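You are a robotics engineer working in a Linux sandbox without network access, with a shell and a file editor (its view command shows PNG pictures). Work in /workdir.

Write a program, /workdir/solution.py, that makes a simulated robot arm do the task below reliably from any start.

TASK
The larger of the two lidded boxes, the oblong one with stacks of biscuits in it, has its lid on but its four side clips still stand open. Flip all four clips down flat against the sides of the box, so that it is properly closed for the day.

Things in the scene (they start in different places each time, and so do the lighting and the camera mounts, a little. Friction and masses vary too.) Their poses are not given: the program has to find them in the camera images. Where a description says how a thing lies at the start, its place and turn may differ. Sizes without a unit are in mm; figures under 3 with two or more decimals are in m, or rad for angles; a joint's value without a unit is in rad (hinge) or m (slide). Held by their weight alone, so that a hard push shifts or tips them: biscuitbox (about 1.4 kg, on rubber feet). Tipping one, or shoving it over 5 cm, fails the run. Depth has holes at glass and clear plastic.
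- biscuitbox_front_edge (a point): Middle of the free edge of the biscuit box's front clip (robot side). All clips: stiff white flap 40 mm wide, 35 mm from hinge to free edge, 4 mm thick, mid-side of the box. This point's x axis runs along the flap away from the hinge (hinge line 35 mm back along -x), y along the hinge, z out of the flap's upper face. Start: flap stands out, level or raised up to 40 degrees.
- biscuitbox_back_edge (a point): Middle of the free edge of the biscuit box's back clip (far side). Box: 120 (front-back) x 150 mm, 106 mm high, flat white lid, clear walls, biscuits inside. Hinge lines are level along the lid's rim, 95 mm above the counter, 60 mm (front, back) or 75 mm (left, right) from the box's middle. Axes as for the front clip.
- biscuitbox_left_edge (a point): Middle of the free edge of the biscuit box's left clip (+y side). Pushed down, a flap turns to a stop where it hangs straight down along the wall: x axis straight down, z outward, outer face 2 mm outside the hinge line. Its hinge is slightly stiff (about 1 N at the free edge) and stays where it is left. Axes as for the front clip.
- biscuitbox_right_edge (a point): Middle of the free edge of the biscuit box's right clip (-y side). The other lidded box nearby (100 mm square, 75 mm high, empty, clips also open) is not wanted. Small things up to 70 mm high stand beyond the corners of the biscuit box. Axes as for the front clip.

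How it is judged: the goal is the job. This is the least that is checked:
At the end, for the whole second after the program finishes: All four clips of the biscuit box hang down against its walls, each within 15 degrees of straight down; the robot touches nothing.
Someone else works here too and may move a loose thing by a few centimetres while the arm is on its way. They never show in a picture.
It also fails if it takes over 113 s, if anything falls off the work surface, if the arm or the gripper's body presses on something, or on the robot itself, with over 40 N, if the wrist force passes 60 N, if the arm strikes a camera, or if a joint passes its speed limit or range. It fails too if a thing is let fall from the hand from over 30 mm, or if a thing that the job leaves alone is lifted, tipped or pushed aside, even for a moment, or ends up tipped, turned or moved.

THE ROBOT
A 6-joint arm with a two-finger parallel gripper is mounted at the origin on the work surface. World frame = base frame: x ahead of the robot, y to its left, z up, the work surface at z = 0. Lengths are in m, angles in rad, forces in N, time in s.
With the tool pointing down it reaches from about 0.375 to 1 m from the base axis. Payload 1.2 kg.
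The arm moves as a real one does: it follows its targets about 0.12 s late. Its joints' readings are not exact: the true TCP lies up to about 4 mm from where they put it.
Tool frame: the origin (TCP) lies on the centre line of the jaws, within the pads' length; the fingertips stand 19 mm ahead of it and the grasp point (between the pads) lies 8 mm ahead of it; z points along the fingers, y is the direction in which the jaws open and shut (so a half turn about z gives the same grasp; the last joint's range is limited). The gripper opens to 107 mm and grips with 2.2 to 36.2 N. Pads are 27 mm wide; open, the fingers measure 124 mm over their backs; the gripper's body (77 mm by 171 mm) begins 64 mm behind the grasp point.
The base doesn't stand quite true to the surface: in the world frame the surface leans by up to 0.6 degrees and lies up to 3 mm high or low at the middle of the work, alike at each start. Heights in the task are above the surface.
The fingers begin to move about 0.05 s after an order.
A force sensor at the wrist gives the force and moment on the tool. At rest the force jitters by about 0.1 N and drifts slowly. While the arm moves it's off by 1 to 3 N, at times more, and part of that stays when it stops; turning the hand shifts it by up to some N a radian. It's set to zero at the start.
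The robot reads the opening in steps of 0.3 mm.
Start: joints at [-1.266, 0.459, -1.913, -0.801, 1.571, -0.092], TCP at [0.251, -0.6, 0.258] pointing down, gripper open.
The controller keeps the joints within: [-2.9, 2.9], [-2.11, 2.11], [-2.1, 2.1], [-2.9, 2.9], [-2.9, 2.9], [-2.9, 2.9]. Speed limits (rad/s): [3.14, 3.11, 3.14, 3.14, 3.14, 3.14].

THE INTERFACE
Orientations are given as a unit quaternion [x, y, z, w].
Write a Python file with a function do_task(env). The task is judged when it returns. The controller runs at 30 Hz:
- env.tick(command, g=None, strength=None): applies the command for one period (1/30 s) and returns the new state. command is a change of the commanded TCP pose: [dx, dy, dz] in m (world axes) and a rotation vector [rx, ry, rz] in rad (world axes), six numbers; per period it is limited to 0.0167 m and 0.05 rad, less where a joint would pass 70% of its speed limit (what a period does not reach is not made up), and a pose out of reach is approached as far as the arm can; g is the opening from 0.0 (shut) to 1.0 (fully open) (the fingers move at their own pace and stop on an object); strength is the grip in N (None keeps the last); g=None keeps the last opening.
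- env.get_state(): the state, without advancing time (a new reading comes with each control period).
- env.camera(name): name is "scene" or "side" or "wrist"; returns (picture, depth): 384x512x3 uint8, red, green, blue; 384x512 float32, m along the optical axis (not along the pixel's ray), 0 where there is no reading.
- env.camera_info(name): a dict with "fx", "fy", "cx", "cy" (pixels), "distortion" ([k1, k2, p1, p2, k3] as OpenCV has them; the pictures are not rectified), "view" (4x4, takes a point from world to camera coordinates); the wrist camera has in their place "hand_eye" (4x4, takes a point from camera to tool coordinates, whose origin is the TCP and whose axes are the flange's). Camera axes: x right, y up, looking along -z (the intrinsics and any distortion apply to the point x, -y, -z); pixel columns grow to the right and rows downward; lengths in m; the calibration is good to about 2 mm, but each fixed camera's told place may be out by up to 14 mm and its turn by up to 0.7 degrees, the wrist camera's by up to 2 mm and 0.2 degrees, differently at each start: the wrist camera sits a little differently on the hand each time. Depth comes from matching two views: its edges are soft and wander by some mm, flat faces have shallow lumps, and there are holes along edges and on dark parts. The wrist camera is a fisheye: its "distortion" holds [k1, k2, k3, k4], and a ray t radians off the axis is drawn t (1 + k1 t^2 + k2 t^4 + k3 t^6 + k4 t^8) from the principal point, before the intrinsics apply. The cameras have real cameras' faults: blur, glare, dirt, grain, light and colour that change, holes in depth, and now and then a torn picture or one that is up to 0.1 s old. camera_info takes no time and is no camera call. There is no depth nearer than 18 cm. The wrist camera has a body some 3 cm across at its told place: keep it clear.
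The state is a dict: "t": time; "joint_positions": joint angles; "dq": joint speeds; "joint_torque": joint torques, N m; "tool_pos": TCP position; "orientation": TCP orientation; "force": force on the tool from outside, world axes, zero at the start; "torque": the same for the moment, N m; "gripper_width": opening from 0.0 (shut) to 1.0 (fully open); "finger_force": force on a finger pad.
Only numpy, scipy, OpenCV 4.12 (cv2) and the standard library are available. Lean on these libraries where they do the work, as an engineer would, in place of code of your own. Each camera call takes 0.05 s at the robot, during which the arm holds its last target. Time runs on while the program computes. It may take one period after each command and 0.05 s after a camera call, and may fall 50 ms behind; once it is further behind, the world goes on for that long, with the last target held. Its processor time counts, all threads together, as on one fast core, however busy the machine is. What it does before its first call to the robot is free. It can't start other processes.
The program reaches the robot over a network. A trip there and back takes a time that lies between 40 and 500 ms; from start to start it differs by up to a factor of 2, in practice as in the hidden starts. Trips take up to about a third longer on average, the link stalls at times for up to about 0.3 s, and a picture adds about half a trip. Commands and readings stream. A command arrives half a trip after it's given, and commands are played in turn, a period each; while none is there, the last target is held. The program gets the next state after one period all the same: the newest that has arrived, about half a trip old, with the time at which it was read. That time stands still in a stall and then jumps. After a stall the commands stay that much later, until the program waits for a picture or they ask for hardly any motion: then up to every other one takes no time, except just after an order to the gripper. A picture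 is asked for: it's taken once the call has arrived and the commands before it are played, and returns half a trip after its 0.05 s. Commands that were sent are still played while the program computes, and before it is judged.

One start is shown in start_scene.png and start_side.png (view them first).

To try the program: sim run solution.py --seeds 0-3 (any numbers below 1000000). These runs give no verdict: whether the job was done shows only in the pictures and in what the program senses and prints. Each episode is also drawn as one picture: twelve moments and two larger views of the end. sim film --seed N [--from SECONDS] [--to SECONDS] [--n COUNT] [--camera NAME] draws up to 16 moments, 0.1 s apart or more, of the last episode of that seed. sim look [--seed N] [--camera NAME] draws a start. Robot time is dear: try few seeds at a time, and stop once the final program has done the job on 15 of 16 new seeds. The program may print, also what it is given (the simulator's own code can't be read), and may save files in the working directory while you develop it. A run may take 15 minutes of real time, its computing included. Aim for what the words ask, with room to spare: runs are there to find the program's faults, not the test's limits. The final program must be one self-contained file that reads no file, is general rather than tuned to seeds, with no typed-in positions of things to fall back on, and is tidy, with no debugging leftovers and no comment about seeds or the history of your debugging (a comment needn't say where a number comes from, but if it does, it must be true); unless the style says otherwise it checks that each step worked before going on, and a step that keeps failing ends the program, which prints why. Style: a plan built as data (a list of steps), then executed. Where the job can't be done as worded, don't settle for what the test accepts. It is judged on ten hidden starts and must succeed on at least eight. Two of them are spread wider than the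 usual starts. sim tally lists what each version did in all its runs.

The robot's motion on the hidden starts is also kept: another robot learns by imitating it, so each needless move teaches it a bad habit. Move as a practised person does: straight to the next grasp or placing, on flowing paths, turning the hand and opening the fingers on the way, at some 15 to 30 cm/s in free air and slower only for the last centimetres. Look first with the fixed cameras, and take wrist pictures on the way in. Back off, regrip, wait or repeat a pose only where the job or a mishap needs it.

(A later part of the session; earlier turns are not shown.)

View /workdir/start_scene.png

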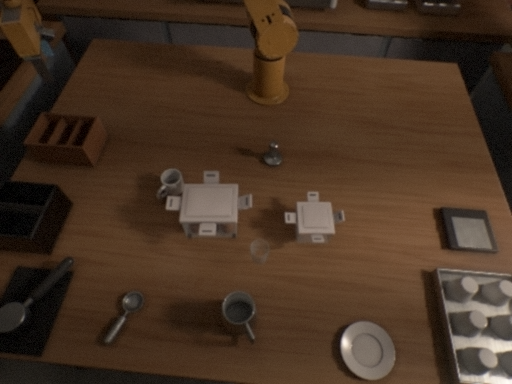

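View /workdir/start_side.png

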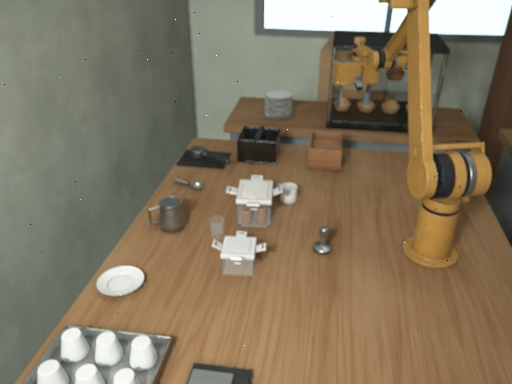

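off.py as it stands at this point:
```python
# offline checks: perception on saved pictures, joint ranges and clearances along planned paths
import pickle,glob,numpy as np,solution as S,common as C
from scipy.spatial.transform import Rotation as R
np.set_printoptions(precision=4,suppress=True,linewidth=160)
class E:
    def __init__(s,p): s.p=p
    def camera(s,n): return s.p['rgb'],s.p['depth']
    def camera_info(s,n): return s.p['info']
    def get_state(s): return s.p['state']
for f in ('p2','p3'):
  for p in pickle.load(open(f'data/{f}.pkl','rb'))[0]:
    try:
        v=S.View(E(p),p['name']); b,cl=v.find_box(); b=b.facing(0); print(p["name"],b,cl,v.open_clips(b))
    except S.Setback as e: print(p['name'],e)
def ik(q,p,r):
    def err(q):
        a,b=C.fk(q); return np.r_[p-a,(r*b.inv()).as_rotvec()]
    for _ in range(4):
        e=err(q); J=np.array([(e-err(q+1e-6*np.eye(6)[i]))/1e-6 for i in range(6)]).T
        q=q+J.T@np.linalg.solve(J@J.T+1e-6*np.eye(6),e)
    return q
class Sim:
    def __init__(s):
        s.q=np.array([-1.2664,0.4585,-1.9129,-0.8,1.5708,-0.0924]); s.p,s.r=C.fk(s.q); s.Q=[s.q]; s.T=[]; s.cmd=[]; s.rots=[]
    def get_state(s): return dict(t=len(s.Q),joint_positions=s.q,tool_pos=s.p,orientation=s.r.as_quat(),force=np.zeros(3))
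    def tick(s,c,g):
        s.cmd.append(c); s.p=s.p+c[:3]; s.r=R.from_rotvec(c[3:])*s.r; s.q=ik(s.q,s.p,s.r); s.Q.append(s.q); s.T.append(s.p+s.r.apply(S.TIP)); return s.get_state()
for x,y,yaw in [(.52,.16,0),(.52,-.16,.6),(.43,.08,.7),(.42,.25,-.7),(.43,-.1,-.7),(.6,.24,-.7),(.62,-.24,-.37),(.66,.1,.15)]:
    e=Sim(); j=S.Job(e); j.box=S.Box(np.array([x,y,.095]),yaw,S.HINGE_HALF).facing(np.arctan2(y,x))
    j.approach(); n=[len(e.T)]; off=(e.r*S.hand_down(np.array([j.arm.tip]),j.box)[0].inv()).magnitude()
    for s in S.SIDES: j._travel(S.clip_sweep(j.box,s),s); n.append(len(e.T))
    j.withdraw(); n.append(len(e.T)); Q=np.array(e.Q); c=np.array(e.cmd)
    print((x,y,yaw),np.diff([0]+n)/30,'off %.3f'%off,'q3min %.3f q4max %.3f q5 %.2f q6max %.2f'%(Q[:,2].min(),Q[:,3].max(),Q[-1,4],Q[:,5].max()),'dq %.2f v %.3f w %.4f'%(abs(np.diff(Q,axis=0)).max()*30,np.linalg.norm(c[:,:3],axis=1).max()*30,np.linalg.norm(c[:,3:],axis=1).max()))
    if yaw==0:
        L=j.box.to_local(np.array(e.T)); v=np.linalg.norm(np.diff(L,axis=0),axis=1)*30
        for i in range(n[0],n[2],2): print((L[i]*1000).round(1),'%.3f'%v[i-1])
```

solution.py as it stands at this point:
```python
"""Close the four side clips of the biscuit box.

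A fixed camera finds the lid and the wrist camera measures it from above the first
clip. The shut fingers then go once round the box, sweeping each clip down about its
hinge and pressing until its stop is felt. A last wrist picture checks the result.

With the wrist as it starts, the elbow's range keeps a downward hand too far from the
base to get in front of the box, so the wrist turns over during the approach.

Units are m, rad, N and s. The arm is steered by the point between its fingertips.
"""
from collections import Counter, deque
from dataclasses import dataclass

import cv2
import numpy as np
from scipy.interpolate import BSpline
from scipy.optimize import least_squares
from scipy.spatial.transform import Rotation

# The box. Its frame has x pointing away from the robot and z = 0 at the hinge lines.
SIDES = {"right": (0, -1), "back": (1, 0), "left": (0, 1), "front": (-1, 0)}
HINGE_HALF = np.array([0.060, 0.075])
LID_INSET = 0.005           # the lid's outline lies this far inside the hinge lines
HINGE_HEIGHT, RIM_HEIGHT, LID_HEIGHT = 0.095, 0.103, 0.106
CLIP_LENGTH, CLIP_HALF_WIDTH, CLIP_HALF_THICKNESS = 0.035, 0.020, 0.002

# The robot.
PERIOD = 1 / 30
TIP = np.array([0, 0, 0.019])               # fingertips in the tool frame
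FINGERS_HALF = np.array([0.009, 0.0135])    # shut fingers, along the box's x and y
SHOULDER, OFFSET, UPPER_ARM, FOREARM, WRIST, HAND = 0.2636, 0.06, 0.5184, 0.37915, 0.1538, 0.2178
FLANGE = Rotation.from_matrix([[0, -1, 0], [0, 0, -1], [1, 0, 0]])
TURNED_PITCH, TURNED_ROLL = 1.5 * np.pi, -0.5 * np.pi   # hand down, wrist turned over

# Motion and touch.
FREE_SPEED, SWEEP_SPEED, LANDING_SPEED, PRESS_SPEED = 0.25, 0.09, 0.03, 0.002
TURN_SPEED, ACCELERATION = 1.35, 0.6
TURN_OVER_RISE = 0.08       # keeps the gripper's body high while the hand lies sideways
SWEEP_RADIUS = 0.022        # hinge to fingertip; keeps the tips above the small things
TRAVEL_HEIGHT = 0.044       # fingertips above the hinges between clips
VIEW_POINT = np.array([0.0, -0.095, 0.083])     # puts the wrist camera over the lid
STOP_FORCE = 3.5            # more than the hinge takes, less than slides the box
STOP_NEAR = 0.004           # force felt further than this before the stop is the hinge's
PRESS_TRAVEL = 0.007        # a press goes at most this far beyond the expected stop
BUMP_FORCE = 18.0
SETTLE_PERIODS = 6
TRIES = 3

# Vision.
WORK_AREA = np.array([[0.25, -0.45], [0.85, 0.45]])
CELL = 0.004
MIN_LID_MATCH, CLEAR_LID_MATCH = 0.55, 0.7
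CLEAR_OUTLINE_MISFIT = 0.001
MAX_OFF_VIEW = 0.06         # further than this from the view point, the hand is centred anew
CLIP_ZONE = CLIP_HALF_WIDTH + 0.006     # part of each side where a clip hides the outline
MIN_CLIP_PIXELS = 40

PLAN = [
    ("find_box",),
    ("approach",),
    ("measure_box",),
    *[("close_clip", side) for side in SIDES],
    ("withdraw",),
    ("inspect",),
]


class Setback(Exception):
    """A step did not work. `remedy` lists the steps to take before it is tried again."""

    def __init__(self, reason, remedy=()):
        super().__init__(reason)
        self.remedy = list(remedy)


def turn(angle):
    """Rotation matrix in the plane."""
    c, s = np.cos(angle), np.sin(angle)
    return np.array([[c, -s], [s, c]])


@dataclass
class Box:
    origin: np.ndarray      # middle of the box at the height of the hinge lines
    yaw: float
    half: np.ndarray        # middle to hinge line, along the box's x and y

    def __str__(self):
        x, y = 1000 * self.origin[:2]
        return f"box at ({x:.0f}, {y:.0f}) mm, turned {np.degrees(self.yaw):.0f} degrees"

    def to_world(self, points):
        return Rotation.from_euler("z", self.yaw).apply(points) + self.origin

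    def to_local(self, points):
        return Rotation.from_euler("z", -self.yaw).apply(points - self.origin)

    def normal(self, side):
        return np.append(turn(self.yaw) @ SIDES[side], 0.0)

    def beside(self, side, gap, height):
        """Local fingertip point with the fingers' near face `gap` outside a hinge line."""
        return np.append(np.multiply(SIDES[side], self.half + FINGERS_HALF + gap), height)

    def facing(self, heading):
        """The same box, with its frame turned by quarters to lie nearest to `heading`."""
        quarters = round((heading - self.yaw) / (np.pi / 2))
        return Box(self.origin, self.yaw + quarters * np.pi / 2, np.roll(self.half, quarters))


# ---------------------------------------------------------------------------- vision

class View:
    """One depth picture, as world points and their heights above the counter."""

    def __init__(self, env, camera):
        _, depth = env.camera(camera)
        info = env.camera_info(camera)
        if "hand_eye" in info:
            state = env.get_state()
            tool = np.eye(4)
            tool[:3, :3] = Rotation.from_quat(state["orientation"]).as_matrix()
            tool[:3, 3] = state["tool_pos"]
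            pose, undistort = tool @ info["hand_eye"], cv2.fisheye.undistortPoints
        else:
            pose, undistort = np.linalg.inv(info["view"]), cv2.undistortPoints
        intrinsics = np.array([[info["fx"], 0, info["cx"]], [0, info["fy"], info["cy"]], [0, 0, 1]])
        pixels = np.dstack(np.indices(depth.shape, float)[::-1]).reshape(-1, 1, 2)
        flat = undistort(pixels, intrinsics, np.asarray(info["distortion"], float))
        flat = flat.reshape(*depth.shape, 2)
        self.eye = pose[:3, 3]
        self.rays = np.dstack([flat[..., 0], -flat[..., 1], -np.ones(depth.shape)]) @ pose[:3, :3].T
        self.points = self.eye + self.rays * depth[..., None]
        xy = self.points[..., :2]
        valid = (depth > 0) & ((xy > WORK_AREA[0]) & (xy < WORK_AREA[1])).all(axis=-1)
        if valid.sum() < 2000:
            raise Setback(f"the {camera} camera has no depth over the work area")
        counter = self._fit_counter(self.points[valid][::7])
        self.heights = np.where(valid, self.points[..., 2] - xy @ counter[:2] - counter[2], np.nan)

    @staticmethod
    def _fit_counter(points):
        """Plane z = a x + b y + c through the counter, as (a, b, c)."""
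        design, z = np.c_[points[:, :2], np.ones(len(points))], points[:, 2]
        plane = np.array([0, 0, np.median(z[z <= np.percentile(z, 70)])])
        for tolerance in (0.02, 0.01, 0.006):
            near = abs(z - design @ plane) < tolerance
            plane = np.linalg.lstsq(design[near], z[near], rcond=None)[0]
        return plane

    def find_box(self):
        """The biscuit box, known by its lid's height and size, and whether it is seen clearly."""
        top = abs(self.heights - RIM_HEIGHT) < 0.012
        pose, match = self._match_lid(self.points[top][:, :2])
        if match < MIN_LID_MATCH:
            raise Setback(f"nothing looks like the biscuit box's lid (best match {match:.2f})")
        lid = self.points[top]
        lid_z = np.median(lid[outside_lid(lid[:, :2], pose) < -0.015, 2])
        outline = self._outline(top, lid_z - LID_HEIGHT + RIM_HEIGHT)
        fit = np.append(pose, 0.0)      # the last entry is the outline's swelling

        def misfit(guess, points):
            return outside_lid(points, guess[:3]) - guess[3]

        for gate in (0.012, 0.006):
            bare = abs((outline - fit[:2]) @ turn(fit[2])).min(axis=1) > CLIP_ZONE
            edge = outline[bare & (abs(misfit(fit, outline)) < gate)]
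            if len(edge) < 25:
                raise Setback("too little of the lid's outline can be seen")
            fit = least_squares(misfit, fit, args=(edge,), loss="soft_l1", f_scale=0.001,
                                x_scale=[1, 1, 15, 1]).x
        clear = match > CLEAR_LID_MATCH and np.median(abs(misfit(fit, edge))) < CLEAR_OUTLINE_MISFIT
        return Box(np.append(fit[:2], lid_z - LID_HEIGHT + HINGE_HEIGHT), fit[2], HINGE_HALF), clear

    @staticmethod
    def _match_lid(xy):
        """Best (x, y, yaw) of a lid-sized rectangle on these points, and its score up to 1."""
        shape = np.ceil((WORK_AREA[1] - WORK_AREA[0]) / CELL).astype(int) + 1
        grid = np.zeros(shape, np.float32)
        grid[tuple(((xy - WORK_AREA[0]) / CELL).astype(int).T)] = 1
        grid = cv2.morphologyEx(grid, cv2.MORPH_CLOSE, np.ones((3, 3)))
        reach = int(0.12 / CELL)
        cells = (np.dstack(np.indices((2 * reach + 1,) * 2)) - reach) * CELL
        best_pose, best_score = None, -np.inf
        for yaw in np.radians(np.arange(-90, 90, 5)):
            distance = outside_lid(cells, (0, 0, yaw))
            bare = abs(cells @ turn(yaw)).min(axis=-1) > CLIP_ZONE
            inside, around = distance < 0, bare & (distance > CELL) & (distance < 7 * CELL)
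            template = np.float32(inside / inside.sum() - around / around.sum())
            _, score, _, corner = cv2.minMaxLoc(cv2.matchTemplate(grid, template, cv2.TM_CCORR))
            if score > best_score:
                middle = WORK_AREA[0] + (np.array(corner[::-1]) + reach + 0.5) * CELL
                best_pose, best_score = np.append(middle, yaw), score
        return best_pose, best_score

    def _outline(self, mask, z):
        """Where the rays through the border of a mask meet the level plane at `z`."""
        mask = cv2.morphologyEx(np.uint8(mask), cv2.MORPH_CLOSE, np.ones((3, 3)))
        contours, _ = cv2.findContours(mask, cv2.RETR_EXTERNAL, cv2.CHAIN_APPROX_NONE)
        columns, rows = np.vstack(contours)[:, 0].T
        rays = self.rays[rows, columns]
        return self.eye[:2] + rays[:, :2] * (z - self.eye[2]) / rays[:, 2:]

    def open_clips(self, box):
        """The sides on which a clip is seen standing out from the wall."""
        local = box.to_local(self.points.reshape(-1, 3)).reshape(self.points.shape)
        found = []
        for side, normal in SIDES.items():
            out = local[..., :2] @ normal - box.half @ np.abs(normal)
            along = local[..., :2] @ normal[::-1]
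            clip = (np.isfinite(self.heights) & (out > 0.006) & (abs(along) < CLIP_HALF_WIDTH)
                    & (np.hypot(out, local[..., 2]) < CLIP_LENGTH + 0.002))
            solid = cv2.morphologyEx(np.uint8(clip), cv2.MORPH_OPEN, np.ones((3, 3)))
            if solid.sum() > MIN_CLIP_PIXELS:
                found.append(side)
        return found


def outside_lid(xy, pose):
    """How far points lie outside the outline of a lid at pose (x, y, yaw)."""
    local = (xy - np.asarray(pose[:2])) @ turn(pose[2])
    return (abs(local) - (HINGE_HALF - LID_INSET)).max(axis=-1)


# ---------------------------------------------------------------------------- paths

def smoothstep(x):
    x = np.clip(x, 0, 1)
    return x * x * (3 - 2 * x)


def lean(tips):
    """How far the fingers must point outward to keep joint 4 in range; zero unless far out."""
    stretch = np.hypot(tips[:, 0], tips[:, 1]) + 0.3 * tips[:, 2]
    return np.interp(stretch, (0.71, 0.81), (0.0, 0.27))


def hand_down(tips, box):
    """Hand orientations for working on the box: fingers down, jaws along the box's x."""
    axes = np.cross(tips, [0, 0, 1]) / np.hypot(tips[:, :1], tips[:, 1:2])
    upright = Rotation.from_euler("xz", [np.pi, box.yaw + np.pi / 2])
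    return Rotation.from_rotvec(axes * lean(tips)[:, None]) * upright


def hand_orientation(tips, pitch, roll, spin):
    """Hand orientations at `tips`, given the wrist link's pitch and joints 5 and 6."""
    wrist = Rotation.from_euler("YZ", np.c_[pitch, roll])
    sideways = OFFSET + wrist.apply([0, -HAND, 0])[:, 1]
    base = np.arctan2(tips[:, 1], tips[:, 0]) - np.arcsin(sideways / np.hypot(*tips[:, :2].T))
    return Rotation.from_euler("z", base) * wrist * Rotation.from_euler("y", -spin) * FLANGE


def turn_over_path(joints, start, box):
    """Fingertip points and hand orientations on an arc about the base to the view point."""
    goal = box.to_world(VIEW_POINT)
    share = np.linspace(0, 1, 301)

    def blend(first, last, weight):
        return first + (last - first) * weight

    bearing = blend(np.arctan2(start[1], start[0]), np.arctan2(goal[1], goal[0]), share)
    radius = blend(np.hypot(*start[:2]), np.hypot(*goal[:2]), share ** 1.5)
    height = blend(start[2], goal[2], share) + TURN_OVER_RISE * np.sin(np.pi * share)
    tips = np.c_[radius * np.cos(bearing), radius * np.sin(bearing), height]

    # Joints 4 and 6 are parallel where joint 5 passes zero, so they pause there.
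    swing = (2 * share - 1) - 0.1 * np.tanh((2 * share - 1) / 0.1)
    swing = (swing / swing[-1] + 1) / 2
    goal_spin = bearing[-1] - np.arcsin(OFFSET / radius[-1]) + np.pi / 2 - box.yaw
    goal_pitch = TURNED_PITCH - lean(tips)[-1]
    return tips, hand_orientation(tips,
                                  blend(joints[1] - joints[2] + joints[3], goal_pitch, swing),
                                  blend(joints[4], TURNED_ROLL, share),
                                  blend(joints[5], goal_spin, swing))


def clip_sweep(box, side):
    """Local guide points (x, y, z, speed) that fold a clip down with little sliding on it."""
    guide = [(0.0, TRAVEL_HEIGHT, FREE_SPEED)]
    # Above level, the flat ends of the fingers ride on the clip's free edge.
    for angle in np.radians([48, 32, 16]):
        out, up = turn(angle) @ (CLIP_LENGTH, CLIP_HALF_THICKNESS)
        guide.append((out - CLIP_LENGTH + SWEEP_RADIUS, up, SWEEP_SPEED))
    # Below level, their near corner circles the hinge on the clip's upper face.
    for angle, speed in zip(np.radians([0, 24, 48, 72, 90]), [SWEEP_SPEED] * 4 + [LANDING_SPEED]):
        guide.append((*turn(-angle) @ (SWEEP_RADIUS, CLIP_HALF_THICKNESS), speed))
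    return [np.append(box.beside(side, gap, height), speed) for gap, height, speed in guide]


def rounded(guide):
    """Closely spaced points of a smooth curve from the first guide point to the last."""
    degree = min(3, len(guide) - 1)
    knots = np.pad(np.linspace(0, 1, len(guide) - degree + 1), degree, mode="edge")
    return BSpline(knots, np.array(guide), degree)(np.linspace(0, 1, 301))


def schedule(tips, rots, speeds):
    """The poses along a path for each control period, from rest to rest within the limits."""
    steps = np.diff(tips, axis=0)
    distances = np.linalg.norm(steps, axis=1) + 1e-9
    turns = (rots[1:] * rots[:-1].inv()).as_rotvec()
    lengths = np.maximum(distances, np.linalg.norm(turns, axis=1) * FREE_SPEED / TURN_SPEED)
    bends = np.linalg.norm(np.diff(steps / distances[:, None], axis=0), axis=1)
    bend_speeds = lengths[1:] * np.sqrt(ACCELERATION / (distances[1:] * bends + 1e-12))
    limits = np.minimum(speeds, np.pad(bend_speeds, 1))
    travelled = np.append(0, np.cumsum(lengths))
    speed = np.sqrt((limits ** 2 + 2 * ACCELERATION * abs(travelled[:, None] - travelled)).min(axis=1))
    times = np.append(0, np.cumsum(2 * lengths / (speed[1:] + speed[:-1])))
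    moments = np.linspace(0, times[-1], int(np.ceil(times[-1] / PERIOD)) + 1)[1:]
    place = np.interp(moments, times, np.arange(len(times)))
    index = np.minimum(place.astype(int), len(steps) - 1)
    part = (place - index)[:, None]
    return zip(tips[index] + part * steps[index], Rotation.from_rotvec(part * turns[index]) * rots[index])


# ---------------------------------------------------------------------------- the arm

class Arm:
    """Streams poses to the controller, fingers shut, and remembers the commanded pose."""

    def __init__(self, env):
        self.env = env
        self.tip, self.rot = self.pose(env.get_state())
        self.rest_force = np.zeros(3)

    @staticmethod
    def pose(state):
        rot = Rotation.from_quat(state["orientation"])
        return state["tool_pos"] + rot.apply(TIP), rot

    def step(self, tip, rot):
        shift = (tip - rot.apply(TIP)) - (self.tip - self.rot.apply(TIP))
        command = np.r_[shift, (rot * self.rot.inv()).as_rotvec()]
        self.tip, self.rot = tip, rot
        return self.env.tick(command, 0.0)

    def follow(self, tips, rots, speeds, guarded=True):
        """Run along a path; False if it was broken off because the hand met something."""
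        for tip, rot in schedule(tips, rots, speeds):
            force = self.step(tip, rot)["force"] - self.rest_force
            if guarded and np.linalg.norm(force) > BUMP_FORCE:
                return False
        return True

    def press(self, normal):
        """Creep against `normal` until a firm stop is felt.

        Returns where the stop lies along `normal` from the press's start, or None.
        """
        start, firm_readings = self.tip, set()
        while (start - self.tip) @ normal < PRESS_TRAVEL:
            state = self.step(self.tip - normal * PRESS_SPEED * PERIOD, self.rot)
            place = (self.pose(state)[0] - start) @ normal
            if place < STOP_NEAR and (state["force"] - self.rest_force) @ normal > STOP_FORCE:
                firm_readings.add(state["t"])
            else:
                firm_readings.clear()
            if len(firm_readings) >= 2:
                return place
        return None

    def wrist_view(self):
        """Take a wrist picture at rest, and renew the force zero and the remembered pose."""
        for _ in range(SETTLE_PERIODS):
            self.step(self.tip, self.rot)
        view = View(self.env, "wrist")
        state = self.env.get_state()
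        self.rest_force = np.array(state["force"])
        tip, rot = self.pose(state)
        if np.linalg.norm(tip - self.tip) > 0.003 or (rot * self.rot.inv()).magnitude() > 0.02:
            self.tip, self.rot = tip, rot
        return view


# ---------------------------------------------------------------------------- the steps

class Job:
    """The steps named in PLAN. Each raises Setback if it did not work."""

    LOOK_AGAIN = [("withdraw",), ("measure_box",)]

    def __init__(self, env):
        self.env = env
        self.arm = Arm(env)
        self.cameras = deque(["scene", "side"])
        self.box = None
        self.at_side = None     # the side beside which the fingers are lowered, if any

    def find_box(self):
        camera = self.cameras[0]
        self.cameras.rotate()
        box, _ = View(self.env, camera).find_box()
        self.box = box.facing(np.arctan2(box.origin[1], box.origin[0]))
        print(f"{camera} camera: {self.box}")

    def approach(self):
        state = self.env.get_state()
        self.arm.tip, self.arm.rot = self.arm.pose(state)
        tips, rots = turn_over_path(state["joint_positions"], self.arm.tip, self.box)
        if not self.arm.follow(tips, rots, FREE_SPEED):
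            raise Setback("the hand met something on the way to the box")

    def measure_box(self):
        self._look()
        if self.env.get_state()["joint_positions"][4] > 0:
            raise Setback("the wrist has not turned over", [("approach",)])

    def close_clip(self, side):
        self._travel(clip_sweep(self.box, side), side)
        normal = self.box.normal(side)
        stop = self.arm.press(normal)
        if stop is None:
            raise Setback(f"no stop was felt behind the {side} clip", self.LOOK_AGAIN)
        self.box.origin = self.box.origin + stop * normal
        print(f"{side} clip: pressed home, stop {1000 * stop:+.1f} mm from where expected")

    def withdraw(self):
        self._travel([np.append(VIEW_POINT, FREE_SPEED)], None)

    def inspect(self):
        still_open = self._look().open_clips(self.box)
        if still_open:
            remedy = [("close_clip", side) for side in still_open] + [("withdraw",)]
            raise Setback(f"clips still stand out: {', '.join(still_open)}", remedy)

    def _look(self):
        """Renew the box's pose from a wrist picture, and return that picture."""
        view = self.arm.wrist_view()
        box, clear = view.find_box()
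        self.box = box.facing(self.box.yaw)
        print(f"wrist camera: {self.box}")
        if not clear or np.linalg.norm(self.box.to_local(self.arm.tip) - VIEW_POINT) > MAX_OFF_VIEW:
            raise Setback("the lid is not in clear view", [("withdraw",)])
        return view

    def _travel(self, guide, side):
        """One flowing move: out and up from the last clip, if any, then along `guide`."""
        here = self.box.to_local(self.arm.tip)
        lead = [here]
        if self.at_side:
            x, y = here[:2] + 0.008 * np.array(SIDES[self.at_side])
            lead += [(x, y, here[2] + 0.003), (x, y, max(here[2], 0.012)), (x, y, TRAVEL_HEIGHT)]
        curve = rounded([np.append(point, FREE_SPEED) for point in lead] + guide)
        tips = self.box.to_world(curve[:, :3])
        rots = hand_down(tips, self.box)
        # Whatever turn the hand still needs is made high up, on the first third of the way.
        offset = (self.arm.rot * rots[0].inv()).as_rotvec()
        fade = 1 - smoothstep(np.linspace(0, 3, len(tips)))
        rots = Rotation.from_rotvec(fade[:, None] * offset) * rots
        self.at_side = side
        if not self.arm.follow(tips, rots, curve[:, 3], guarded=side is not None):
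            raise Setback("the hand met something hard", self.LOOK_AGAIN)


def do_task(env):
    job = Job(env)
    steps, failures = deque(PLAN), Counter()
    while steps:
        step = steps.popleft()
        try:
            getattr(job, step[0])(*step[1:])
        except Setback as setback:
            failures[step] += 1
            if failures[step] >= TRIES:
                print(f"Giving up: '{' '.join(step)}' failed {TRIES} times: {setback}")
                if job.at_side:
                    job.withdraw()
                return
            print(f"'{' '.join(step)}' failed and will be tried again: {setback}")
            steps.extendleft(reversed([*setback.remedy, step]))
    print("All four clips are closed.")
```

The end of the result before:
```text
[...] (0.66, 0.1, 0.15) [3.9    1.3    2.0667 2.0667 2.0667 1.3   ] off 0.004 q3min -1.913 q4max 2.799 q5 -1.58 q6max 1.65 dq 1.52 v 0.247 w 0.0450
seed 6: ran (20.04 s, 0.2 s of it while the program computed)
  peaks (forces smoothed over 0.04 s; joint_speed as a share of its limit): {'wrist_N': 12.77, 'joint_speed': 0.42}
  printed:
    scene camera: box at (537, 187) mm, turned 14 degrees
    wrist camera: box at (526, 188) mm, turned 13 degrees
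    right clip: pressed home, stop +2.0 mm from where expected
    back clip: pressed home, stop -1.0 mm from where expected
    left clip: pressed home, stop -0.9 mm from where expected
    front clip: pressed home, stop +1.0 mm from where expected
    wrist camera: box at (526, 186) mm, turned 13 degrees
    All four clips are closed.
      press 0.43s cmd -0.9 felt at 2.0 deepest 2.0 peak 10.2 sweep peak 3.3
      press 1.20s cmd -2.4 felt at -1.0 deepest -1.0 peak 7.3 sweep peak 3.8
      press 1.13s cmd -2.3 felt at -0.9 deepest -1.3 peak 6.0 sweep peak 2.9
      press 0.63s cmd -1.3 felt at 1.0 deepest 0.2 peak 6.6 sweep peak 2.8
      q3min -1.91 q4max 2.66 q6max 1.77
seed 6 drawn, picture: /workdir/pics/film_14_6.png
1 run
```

```bash
cd /workdir; sim run solution.py --seeds 100-107
```

```text
seed 100: ran (19.36 s, 0.19 s of it while the program computed)
  peaks (forces smoothed over 0.04 s; joint_speed as a share of its limit): {'wrist_N': 7.65, 'joint_speed': 0.46}
  printed:
    scene camera: box at (552, 97) mm, turned -9 degrees
    wrist camera: box at (538, 94) mm, turned -9 degrees
    right clip: pressed home, stop +0.0 mm from where expected
    back clip: pressed home, stop -0.4 mm from where expected
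    left clip: pressed home, stop -0.1 mm from where expected
    front clip: pressed home, stop +1.2 mm from where expected
    wrist camera: box at (540, 94) mm, turned -9 degrees
    All four clips are closed.
seed 101: ran (20.02 s, 0.2 s of it while the program computed)
  peaks (forces smoothed over 0.04 s; joint_speed as a share of its limit): {'wrist_N': 6.61, 'joint_speed': 0.47}
  printed:
    scene camera: box at (463, -253) mm, turned -23 degrees
    wrist camera: box at (445, -260) mm, turned -23 degrees
    right clip: pressed home, stop +0.4 mm from where expected
    back clip: pressed home, stop -0.8 mm from where expected
    left clip: pressed home, stop -1.2 mm from where expected
    front clip: pressed home, stop +1.9 mm from where expected
    wrist camera: box at (445, -263) mm, turned -23 degrees
    All four clips are closed.
seed 102: ran (20.26 s, 0.17 s of it while the program computed)
  peaks (forces smoothed over 0.04 s; joint_speed as a share of its limit): {'wrist_N': 11.81, 'joint_speed': 0.45}
  printed:
    scene camera: box at (494, 204) mm, turned 12 degrees
    wrist camera: box at (489, 209) mm, turned 12 degrees
    right clip: pressed home, stop +2.0 mm from where expected
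    back clip: pressed home, stop +0.0 mm from where expected
    left clip: pressed home, stop +0.0 mm from where expected
    front clip: pressed home, stop +1.9 mm from where expected
    wrist camera: box at (491, 209) mm, turned 12 degrees
    All four clips are closed.
seed 103: ran (20.12 s, 0.2 s of it while the program computed)
  peaks (forces smoothed over 0.04 s; joint_speed as a share of its limit): {'wrist_N': 9.68, 'joint_speed': 0.48}
  printed:
    scene camera: box at (545, -308) mm, turned -13 degrees
    wrist camera: box at (543, -301) mm, turned -15 degrees
    right clip: pressed home, stop +2.0 mm from where expected
    back clip: pressed home, stop -2.2 mm from where expected
    left clip: pressed home, stop -0.1 mm from where expected
    front clip: pressed home, stop +1.2 mm from where expected
    wrist camera: box at (542, -303) mm, turned -14 degrees
    All four clips are closed.
seed 104: ran (20.88 s, 0.2 s of it while the program computed)
  peaks (forces smoothed over 0.04 s; joint_speed as a share of its limit): {'wrist_N': 8.53, 'joint_speed': 0.46}
  printed:
    scene camera: box at (566, 163) mm, turned -27 degrees
    wrist camera: box at (561, 160) mm, turned -26 degrees
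    right clip: pressed home, stop +0.6 mm from where expected
    back clip: pressed home, stop +0.6 mm from where expected
    left clip: pressed home, stop -0.2 mm from where expected
    front clip: pressed home, stop +1.2 mm from where expected
    wrist camera: box at (562, 158) mm, turned -26 degrees
    All four clips are closed.
seed 105: ran (20.97 s, 0.18 s of it while the program computed)
  peaks (forces smoothed over 0.04 s; joint_speed as a share of its limit): {'wrist_N': 6.72, 'joint_speed': 0.46}
  printed:
    scene camera: box at (519, 128) mm, turned -18 degrees
    wrist camera: box at (522, 132) mm, turned -17 degrees
    right clip: pressed home, stop +1.2 mm from where expected
    back clip: pressed home, stop -1.5 mm from where expected
    left clip: pressed home, stop +0.8 mm from where expected
    front clip: pressed home, stop +1.8 mm from where expected
    wrist camera: box at (524, 133) mm, turned -17 degrees
    All four clips are closed.
seed 106: ran (20.18 s, 0.17 s of it while the program computed)
  peaks (forces smoothed over 0.04 s; joint_speed as a share of its limit): {'wrist_N': 7.65, 'joint_speed': 0.46}
  printed:
    scene camera: box at (551, -218) mm, turned 5 degrees
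    wrist camera: box at (545, -215) mm, turned 4 degrees
    right clip: pressed home, stop +1.4 mm from where expected
    back clip: pressed home, stop -1.1 mm from where expected
    left clip: pressed home, stop -0.1 mm from where expected
    front clip: pressed home, stop +1.0 mm from where expected
    wrist camera: box at (544, -215) mm, turned 4 degrees
    All four clips are closed.
seed 107: ran (20.17 s, 0.19 s of it while the program computed)
  peaks (forces smoothed over 0.04 s; joint_speed as a share of its limit): {'wrist_N': 8.66, 'joint_speed': 0.45}
  printed:
    scene camera: box at (564, 138) mm, turned -4 degrees
    wrist camera: box at (549, 145) mm, turned -4 degrees
    right clip: pressed home, stop +1.9 mm from where expected
    back clip: pressed home, stop -0.2 mm from where expected
    left clip: pressed home, stop +0.8 mm from where expected
    front clip: pressed home, stop +1.7 mm from where expected
    wrist camera: box at (551, 145) mm, turned -4 degrees
    All four clips are closed.
seed 100 drawn, picture: /workdir/pics/film_22_100.png
seed 101 drawn, picture: /workdir/pics/film_22_101.png
seed 102 drawn, picture: /workdir/pics/film_22_102.png
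seed 103 drawn, picture: /workdir/pics/film_22_103.png
seed 104 drawn, picture: /workdir/pics/film_22_104.png
seed 105 drawn, picture: /workdir/pics/film_22_105.png
seed 106 drawn, picture: /workdir/pics/film_22_106.png
seed 107 drawn, picture: /workdir/pics/film_22_107.png
8 run
```

```bash
cd /workdir; cat > mont.py <<'E'
import cv2,numpy as np,sys,glob
T=[]
for s in sys.argv[1:]:
    im=cv2.imread(sorted(glob.glob(f'pics/film_*_{s}.png'))[-1])
    z=lambda a,w,h:cv2.resize(a,(w,h),interpolation=cv2.INTER_CUBIC)
    t=np.vstack([z(im[20:200,50:290],240,180)[:, :],z(im[470:650,950:1190],240,180)])
    t=np.hstack([t,z(im[760:960,225:415],342,360),z(im[830:1080,800:1050],360,360)])
    cv2.putText(t,s,(250,25),0,.8,(0,255,255),2); T.append(t)
cv2.imwrite('z.png',np.vstack([np.hstack(T[i:i+2]) for i in range(0,len(T),2)]))
E
python3 mont.py 100 101 102 103 104 105 106 107
```

View /workdir/z.png

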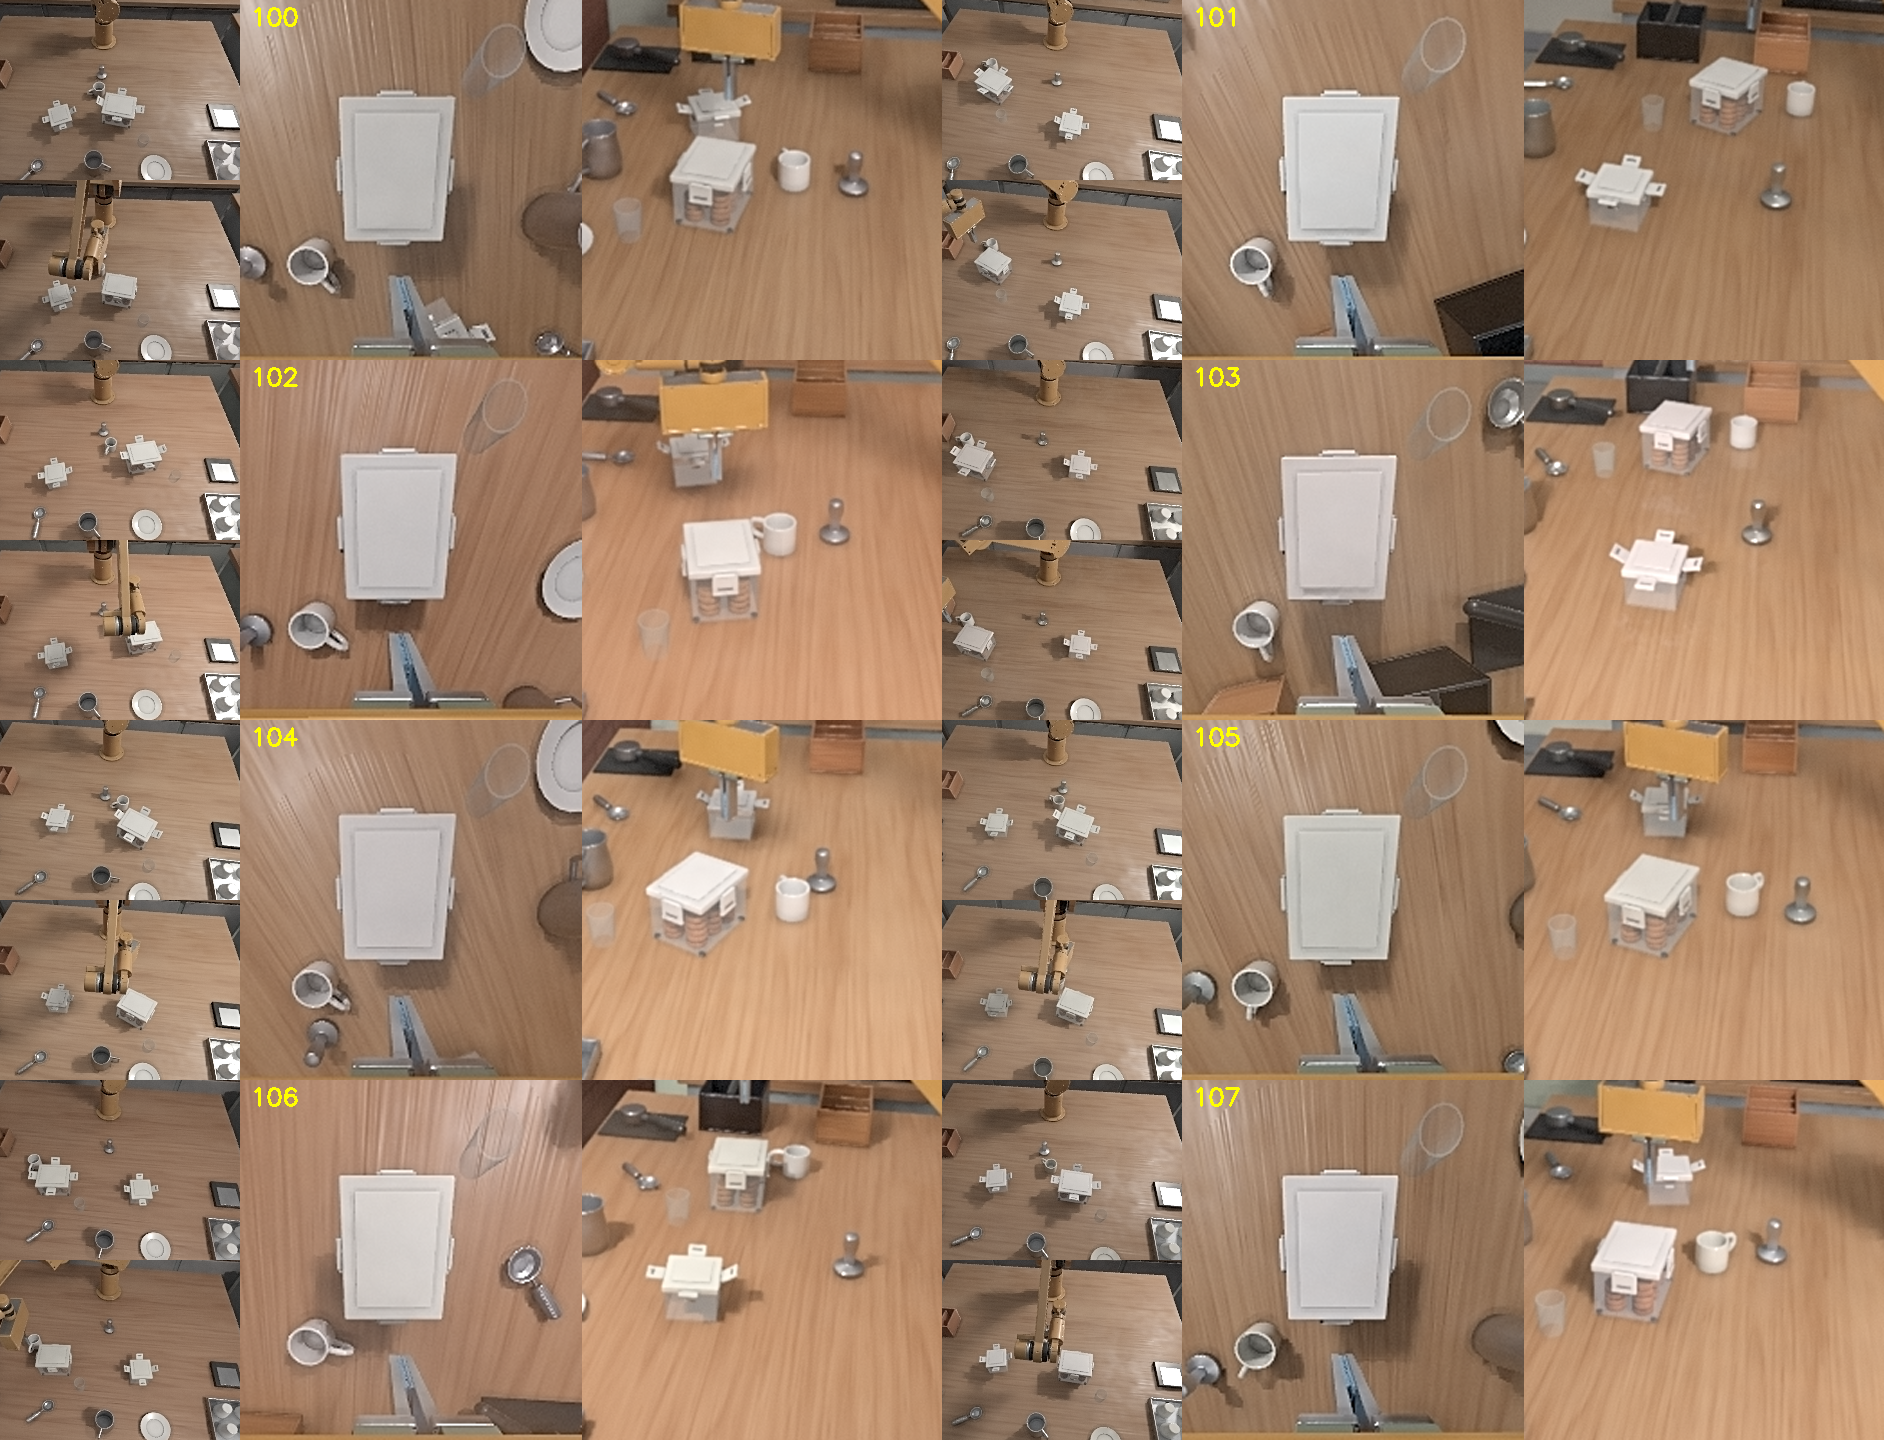

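```bash
cd /workdir; cat > diff.py <<'E'
import cv2,numpy as np,sys,glob
T=[]
for s in sys.argv[1:]:
    im=cv2.imread(sorted(glob.glob(f'pics/film_*_{s}.png'))[-1])
    a=cv2.cvtColor(im[0:225,0:300],6); b=cv2.cvtColor(im[450:675,900:1200],6)
    t=cv2.resize(np.dstack([b,b,a])[40:],None,fx=2,fy=2,interpolation=cv2.INTER_CUBIC); cv2.putText(t,s,(10,25),0,.8,(0,255,255),2); T.append(t)
while len(T)%3: T.append(T[0]*0)
cv2.imwrite('z2.png',np.vstack([np.hstack(T[i:i+3]) for i in range(0,len(T),3)]))
E
python3 diff.py 100 101 102 103 104 105 106 107 1
python3 - <<'E'
import numpy as np,common as C
C.HAND=.2178
for z in (.073,.1,.14,.18):
    print(z,[(r,next((round(a,2) for a in np.arange(0,.6,.01) if (lambda q:q[3]<2.85 and q[2]<-.3)(C.ikp([r,0,z],1.5*np.pi-a,-np.pi/2,0))),None)) for r in (.68,.7,.72,.74,.76,.78,.8)].__repr__().replace('np.float64',''))
E
```

View /workdir/z2.png

```text
0.073 [(0.68, (0.0)), (0.7, (0.0)), (0.72, (0.03)), (0.74, (0.08)), (0.76, (0.14)), (0.78, (0.2)), (0.8, (0.28))]
0.1 [(0.68, (0.0)), (0.7, (0.0)), (0.72, (0.05)), (0.74, (0.1)), (0.76, (0.15)), (0.78, (0.21)), (0.8, (0.29))]
0.14 [(0.68, (0.0)), (0.7, (0.03)), (0.72, (0.08)), (0.74, (0.13)), (0.76, (0.19)), (0.78, (0.24)), (0.8, (0.31))]
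0.18 [(0.68, (0.03)), (0.7, (0.08)), (0.72, (0.12)), (0.74, (0.17)), (0.76, (0.22)), (0.78, (0.28)), (0.8, (0.34))]
```

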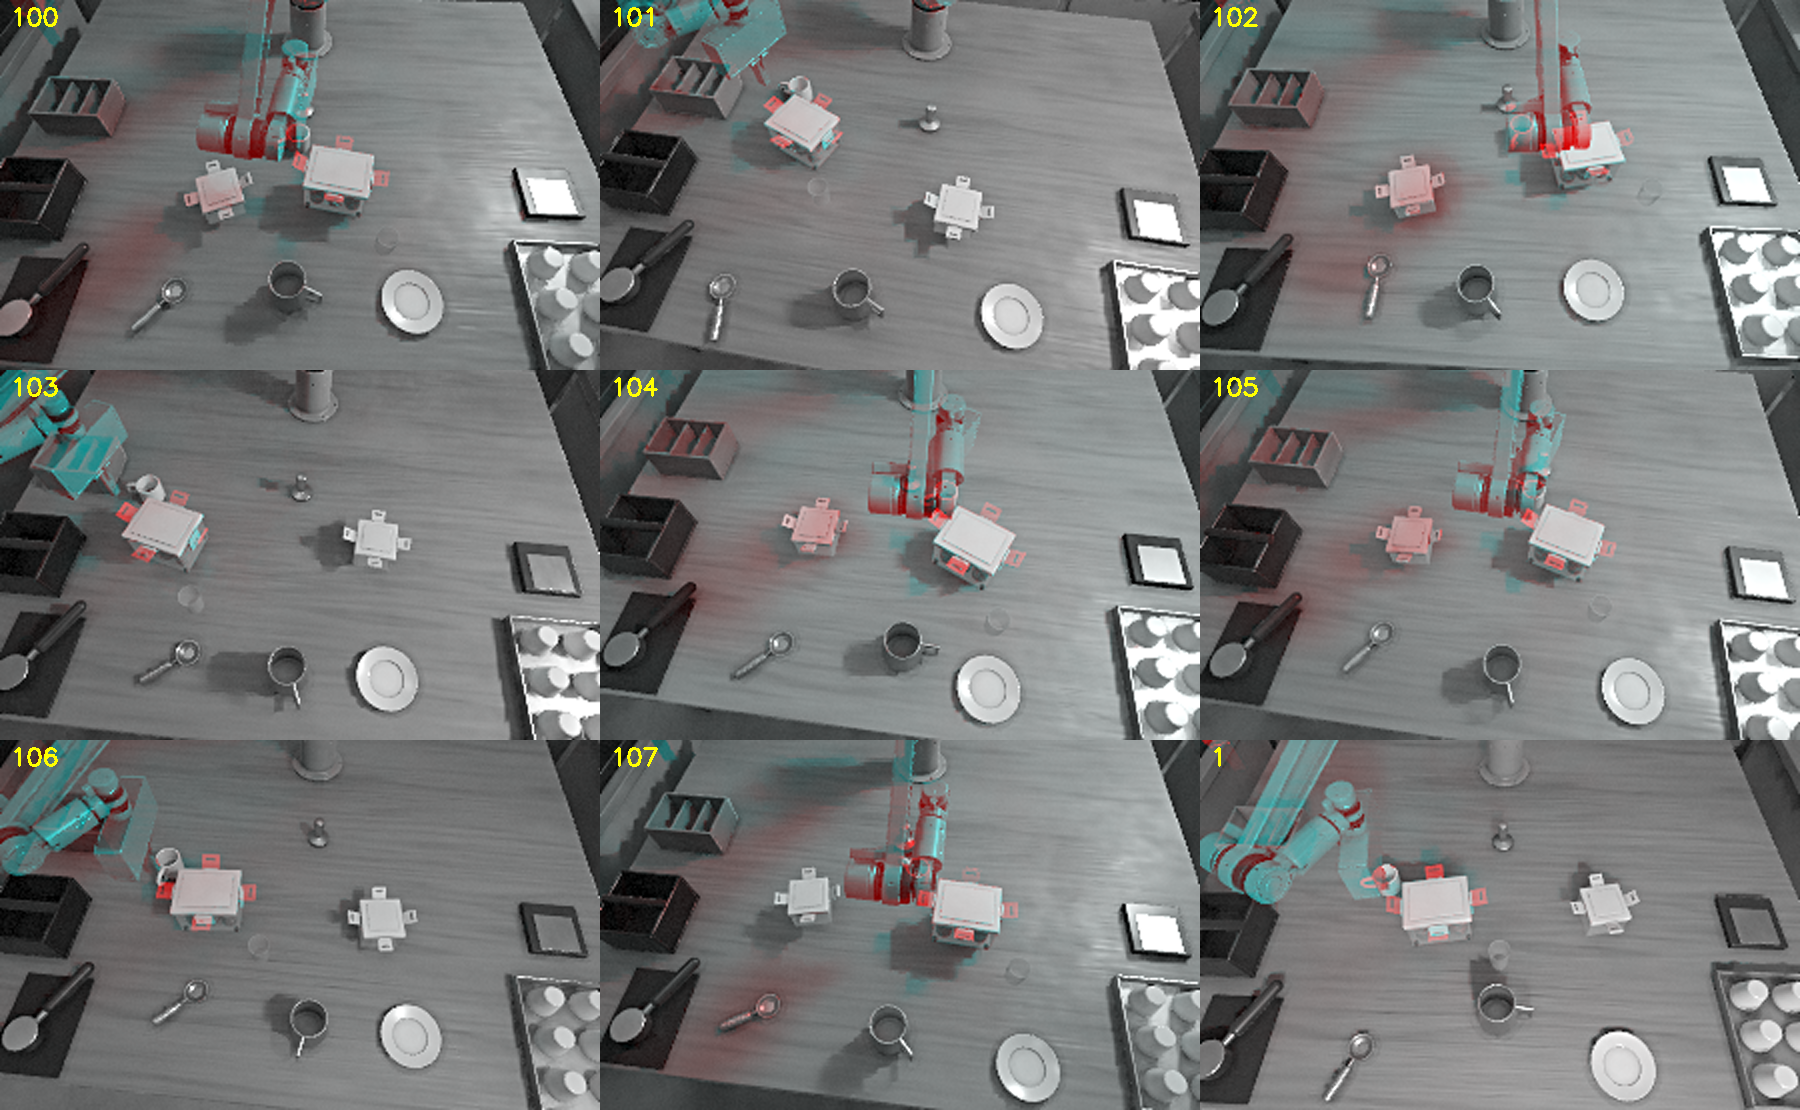

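```bash
cd /workdir; python3 - <<'E'
s=open('solution.py').read()
def rep(a,b):
    global s
    assert s.count(a)==1,a
    s=s.replace(a,b)
rep("(0.71, 0.81), (0.0, 0.27)","(0.72, 0.84), (0.0, 0.32)")
rep("[[0.25, -0.45], [0.85, 0.45]]","[[0.2, -0.55], [0.85, 0.55]]")
rep('''        grid = cv2.morphologyEx(grid, cv2.MORPH_CLOSE, np.ones((3, 3)))
        reach = int(0.12 / CELL)
''','''        reach = round(0.12 / CELL)
        grid = np.pad(cv2.morphologyEx(grid, cv2.MORPH_CLOSE, np.ones((3, 3))), reach)
''')
rep("(np.array(corner[::-1]) + reach + 0.5) * CELL","(np.array(corner[::-1]) + 0.5) * CELL")
rep("_, score, _, corner = cv2","_, score, _, peak = cv2"); rep("corner[::-1]","peak[::-1]")
open('solution.py','w').write(s)
E
sed -i 's/(.66,.1,.15)\]/(.66,.1,.15),(.59,-.36,-.5),(.59,-.36,.2),(.42,-.36,0.),(.42,.36,-.6),(.59,.36,-.3)]/; s/if yaw==0:/if 0:/' off.py; python3 off.py
python3 - <<'E'
# the search on saved scene pictures with the world shifted, so that the box lies far to either side
import pickle,glob,numpy as np,solution as S
for f in sorted(glob.glob('data/p0*')):
    d=pickle.load(open(f,'rb'))
    for cam in ('scene','side'):
      out=[]
      for sh in ([0,0,0],[.05,.2,0],[-.08,-.2,0]):
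        T=np.eye(4);T[:3,3]=-np.array(sh)
        class E:
            camera=lambda s,n:d[n]
            camera_info=lambda s,n:dict(d[n+'_info'],view=d[n+'_info']['view']@T)
        try: out.append(((S.View(E(),cam).find_box()[0].origin-sh)[:2]*1e3).round())
        except S.Setback as e: out.append(str(e))
      print(cam,*out)
E
```

```text
scene box at (499, 185) mm, turned -30 degrees False ['right', 'back', 'left', 'front']
wrist box at (500, 173) mm, turned -30 degrees True ['right', 'back', 'left', 'front']
wrist box at (500, 173) mm, turned -30 degrees True ['right', 'back', 'left', 'front']
wrist box at (502, 205) mm, turned 31 degrees False ['right']
scene box at (512, -195) mm, turned -14 degrees False ['right', 'back', 'left', 'front']
wrist box at (505, -198) mm, turned -14 degrees True ['right', 'back', 'left', 'front']
wrist box at (505, -197) mm, turned -14 degrees True []
scene box at (513, -195) mm, turned -14 degrees True []
side box at (501, -173) mm, turned -10 degrees False []
(0.52, 0.16, 0) [3.9333 1.3    2.0667 2.0667 2.0667 1.3   ] off 0.000 q3min -1.913 q4max 2.614 q5 -1.57 q6max 1.95 dq 1.52 v 0.257 w 0.0449
(0.52, -0.16, 0.6) [3.7    1.3667 2.0667 2.0667 2.0667 1.3333] off 0.000 q3min -1.913 q4max 2.617 q5 -1.57 q6max 2.27 dq 1.56 v 0.249 w 0.0450
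(0.43, 0.08, 0.7) [4.0667 1.3    2.0667 2.0667 2.0667 1.3   ] off 0.000 q3min -1.962 q4max 2.433 q5 -1.57 q6max 1.15 dq 1.45 v 0.247 w 0.0446
(0.42, 0.25, -0.7) [4.3    1.3667 2.0667 2.0667 2.0667 1.3333] off 0.000 q3min -1.913 q4max 2.511 q5 -1.57 q6max 1.30 dq 1.36 v 0.266 w 0.0449
(0.43, -0.1, -0.7) [3.7667 1.3    2.0667 2.0667 2.0667 1.3   ] off 0.000 q3min -1.999 q4max 2.380 q5 -1.57 q6max 2.12 dq 1.53 v 0.247 w 0.0447
(0.6, 0.24, -0.7) [4.4    1.3667 2.0667 2.0667 2.0667 1.3333] off 0.007 q3min -1.913 q4max 2.829 q5 -1.58 q6max 1.12 dq 1.43 v 0.267 w 0.0449
(0.62, -0.24, -0.37) [3.7    1.3    2.0667 2.0667 2.0667 1.3   ] off 0.001 q3min -1.913 q4max 2.834 q5 -1.57 q6max 1.65 dq 1.56 v 0.247 w 0.0449
(0.66, 0.1, 0.15) [3.9333 1.3    2.0667 2.0667 2.0667 1.3   ] off 0.002 q3min -1.913 q4max 2.833 q5 -1.57 q6max 1.65 dq 1.52 v 0.247 w 0.0447
(0.59, -0.36, -0.5) [3.6    1.3    2.0667 2.0667 2.0667 1.3   ] off 0.008 q3min -1.913 q4max 2.825 q5 -1.58 q6max 1.60 dq 1.55 v 0.247 w 0.0449
(0.59, -0.36, 0.2) [3.6667 1.3    2.0667 2.0667 2.0667 1.3   ] off 0.019 q3min -1.913 q4max 2.814 q5 -1.59 q6max 0.86 dq 1.57 v 0.246 w 0.0447
(0.42, -0.36, 0.0) [3.7333 1.3    2.0667 2.0667 2.0667 1.3   ] off 0.000 q3min -1.913 q4max 2.701 q5 -1.57 q6max 0.91 dq 1.53 v 0.247 w 0.0448
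(0.42, 0.36, -0.6) [4.8    1.3667 2.0667 2.0667 2.0667 1.3333] off 0.000 q3min -1.913 q4max 2.683 q5 -1.57 q6max 1.37 dq 1.24 v 0.265 w 0.0435
(0.59, 0.36, -0.3) [5.0333 1.3667 2.0667 2.0667 2.0667 1.3333] off 0.019 q3min -1.913 q4max 2.815 q5 -1.59 q6max 0.87 dq 1.40 v 0.265 w 0.0427
scene [499. 185.] [499. 185.] [499. 185.]
side [516. 197.] [515. 197.] [515. 196.]
scene [ 512. -195.] [ 512. -195.] [ 512. -195.]
side [ 500. -170.] [ 500. -170.] [ 500. -170.]
scene [548. 125.] [548. 125.] [548. 125.]
side [553. 130.] [553. 130.] [553. 130.]
scene [ 556. -131.] [ 556. -131.] [ 556. -131.]
side [ 541. -127.] [ 541. -127.] [ 541. -127.]
```

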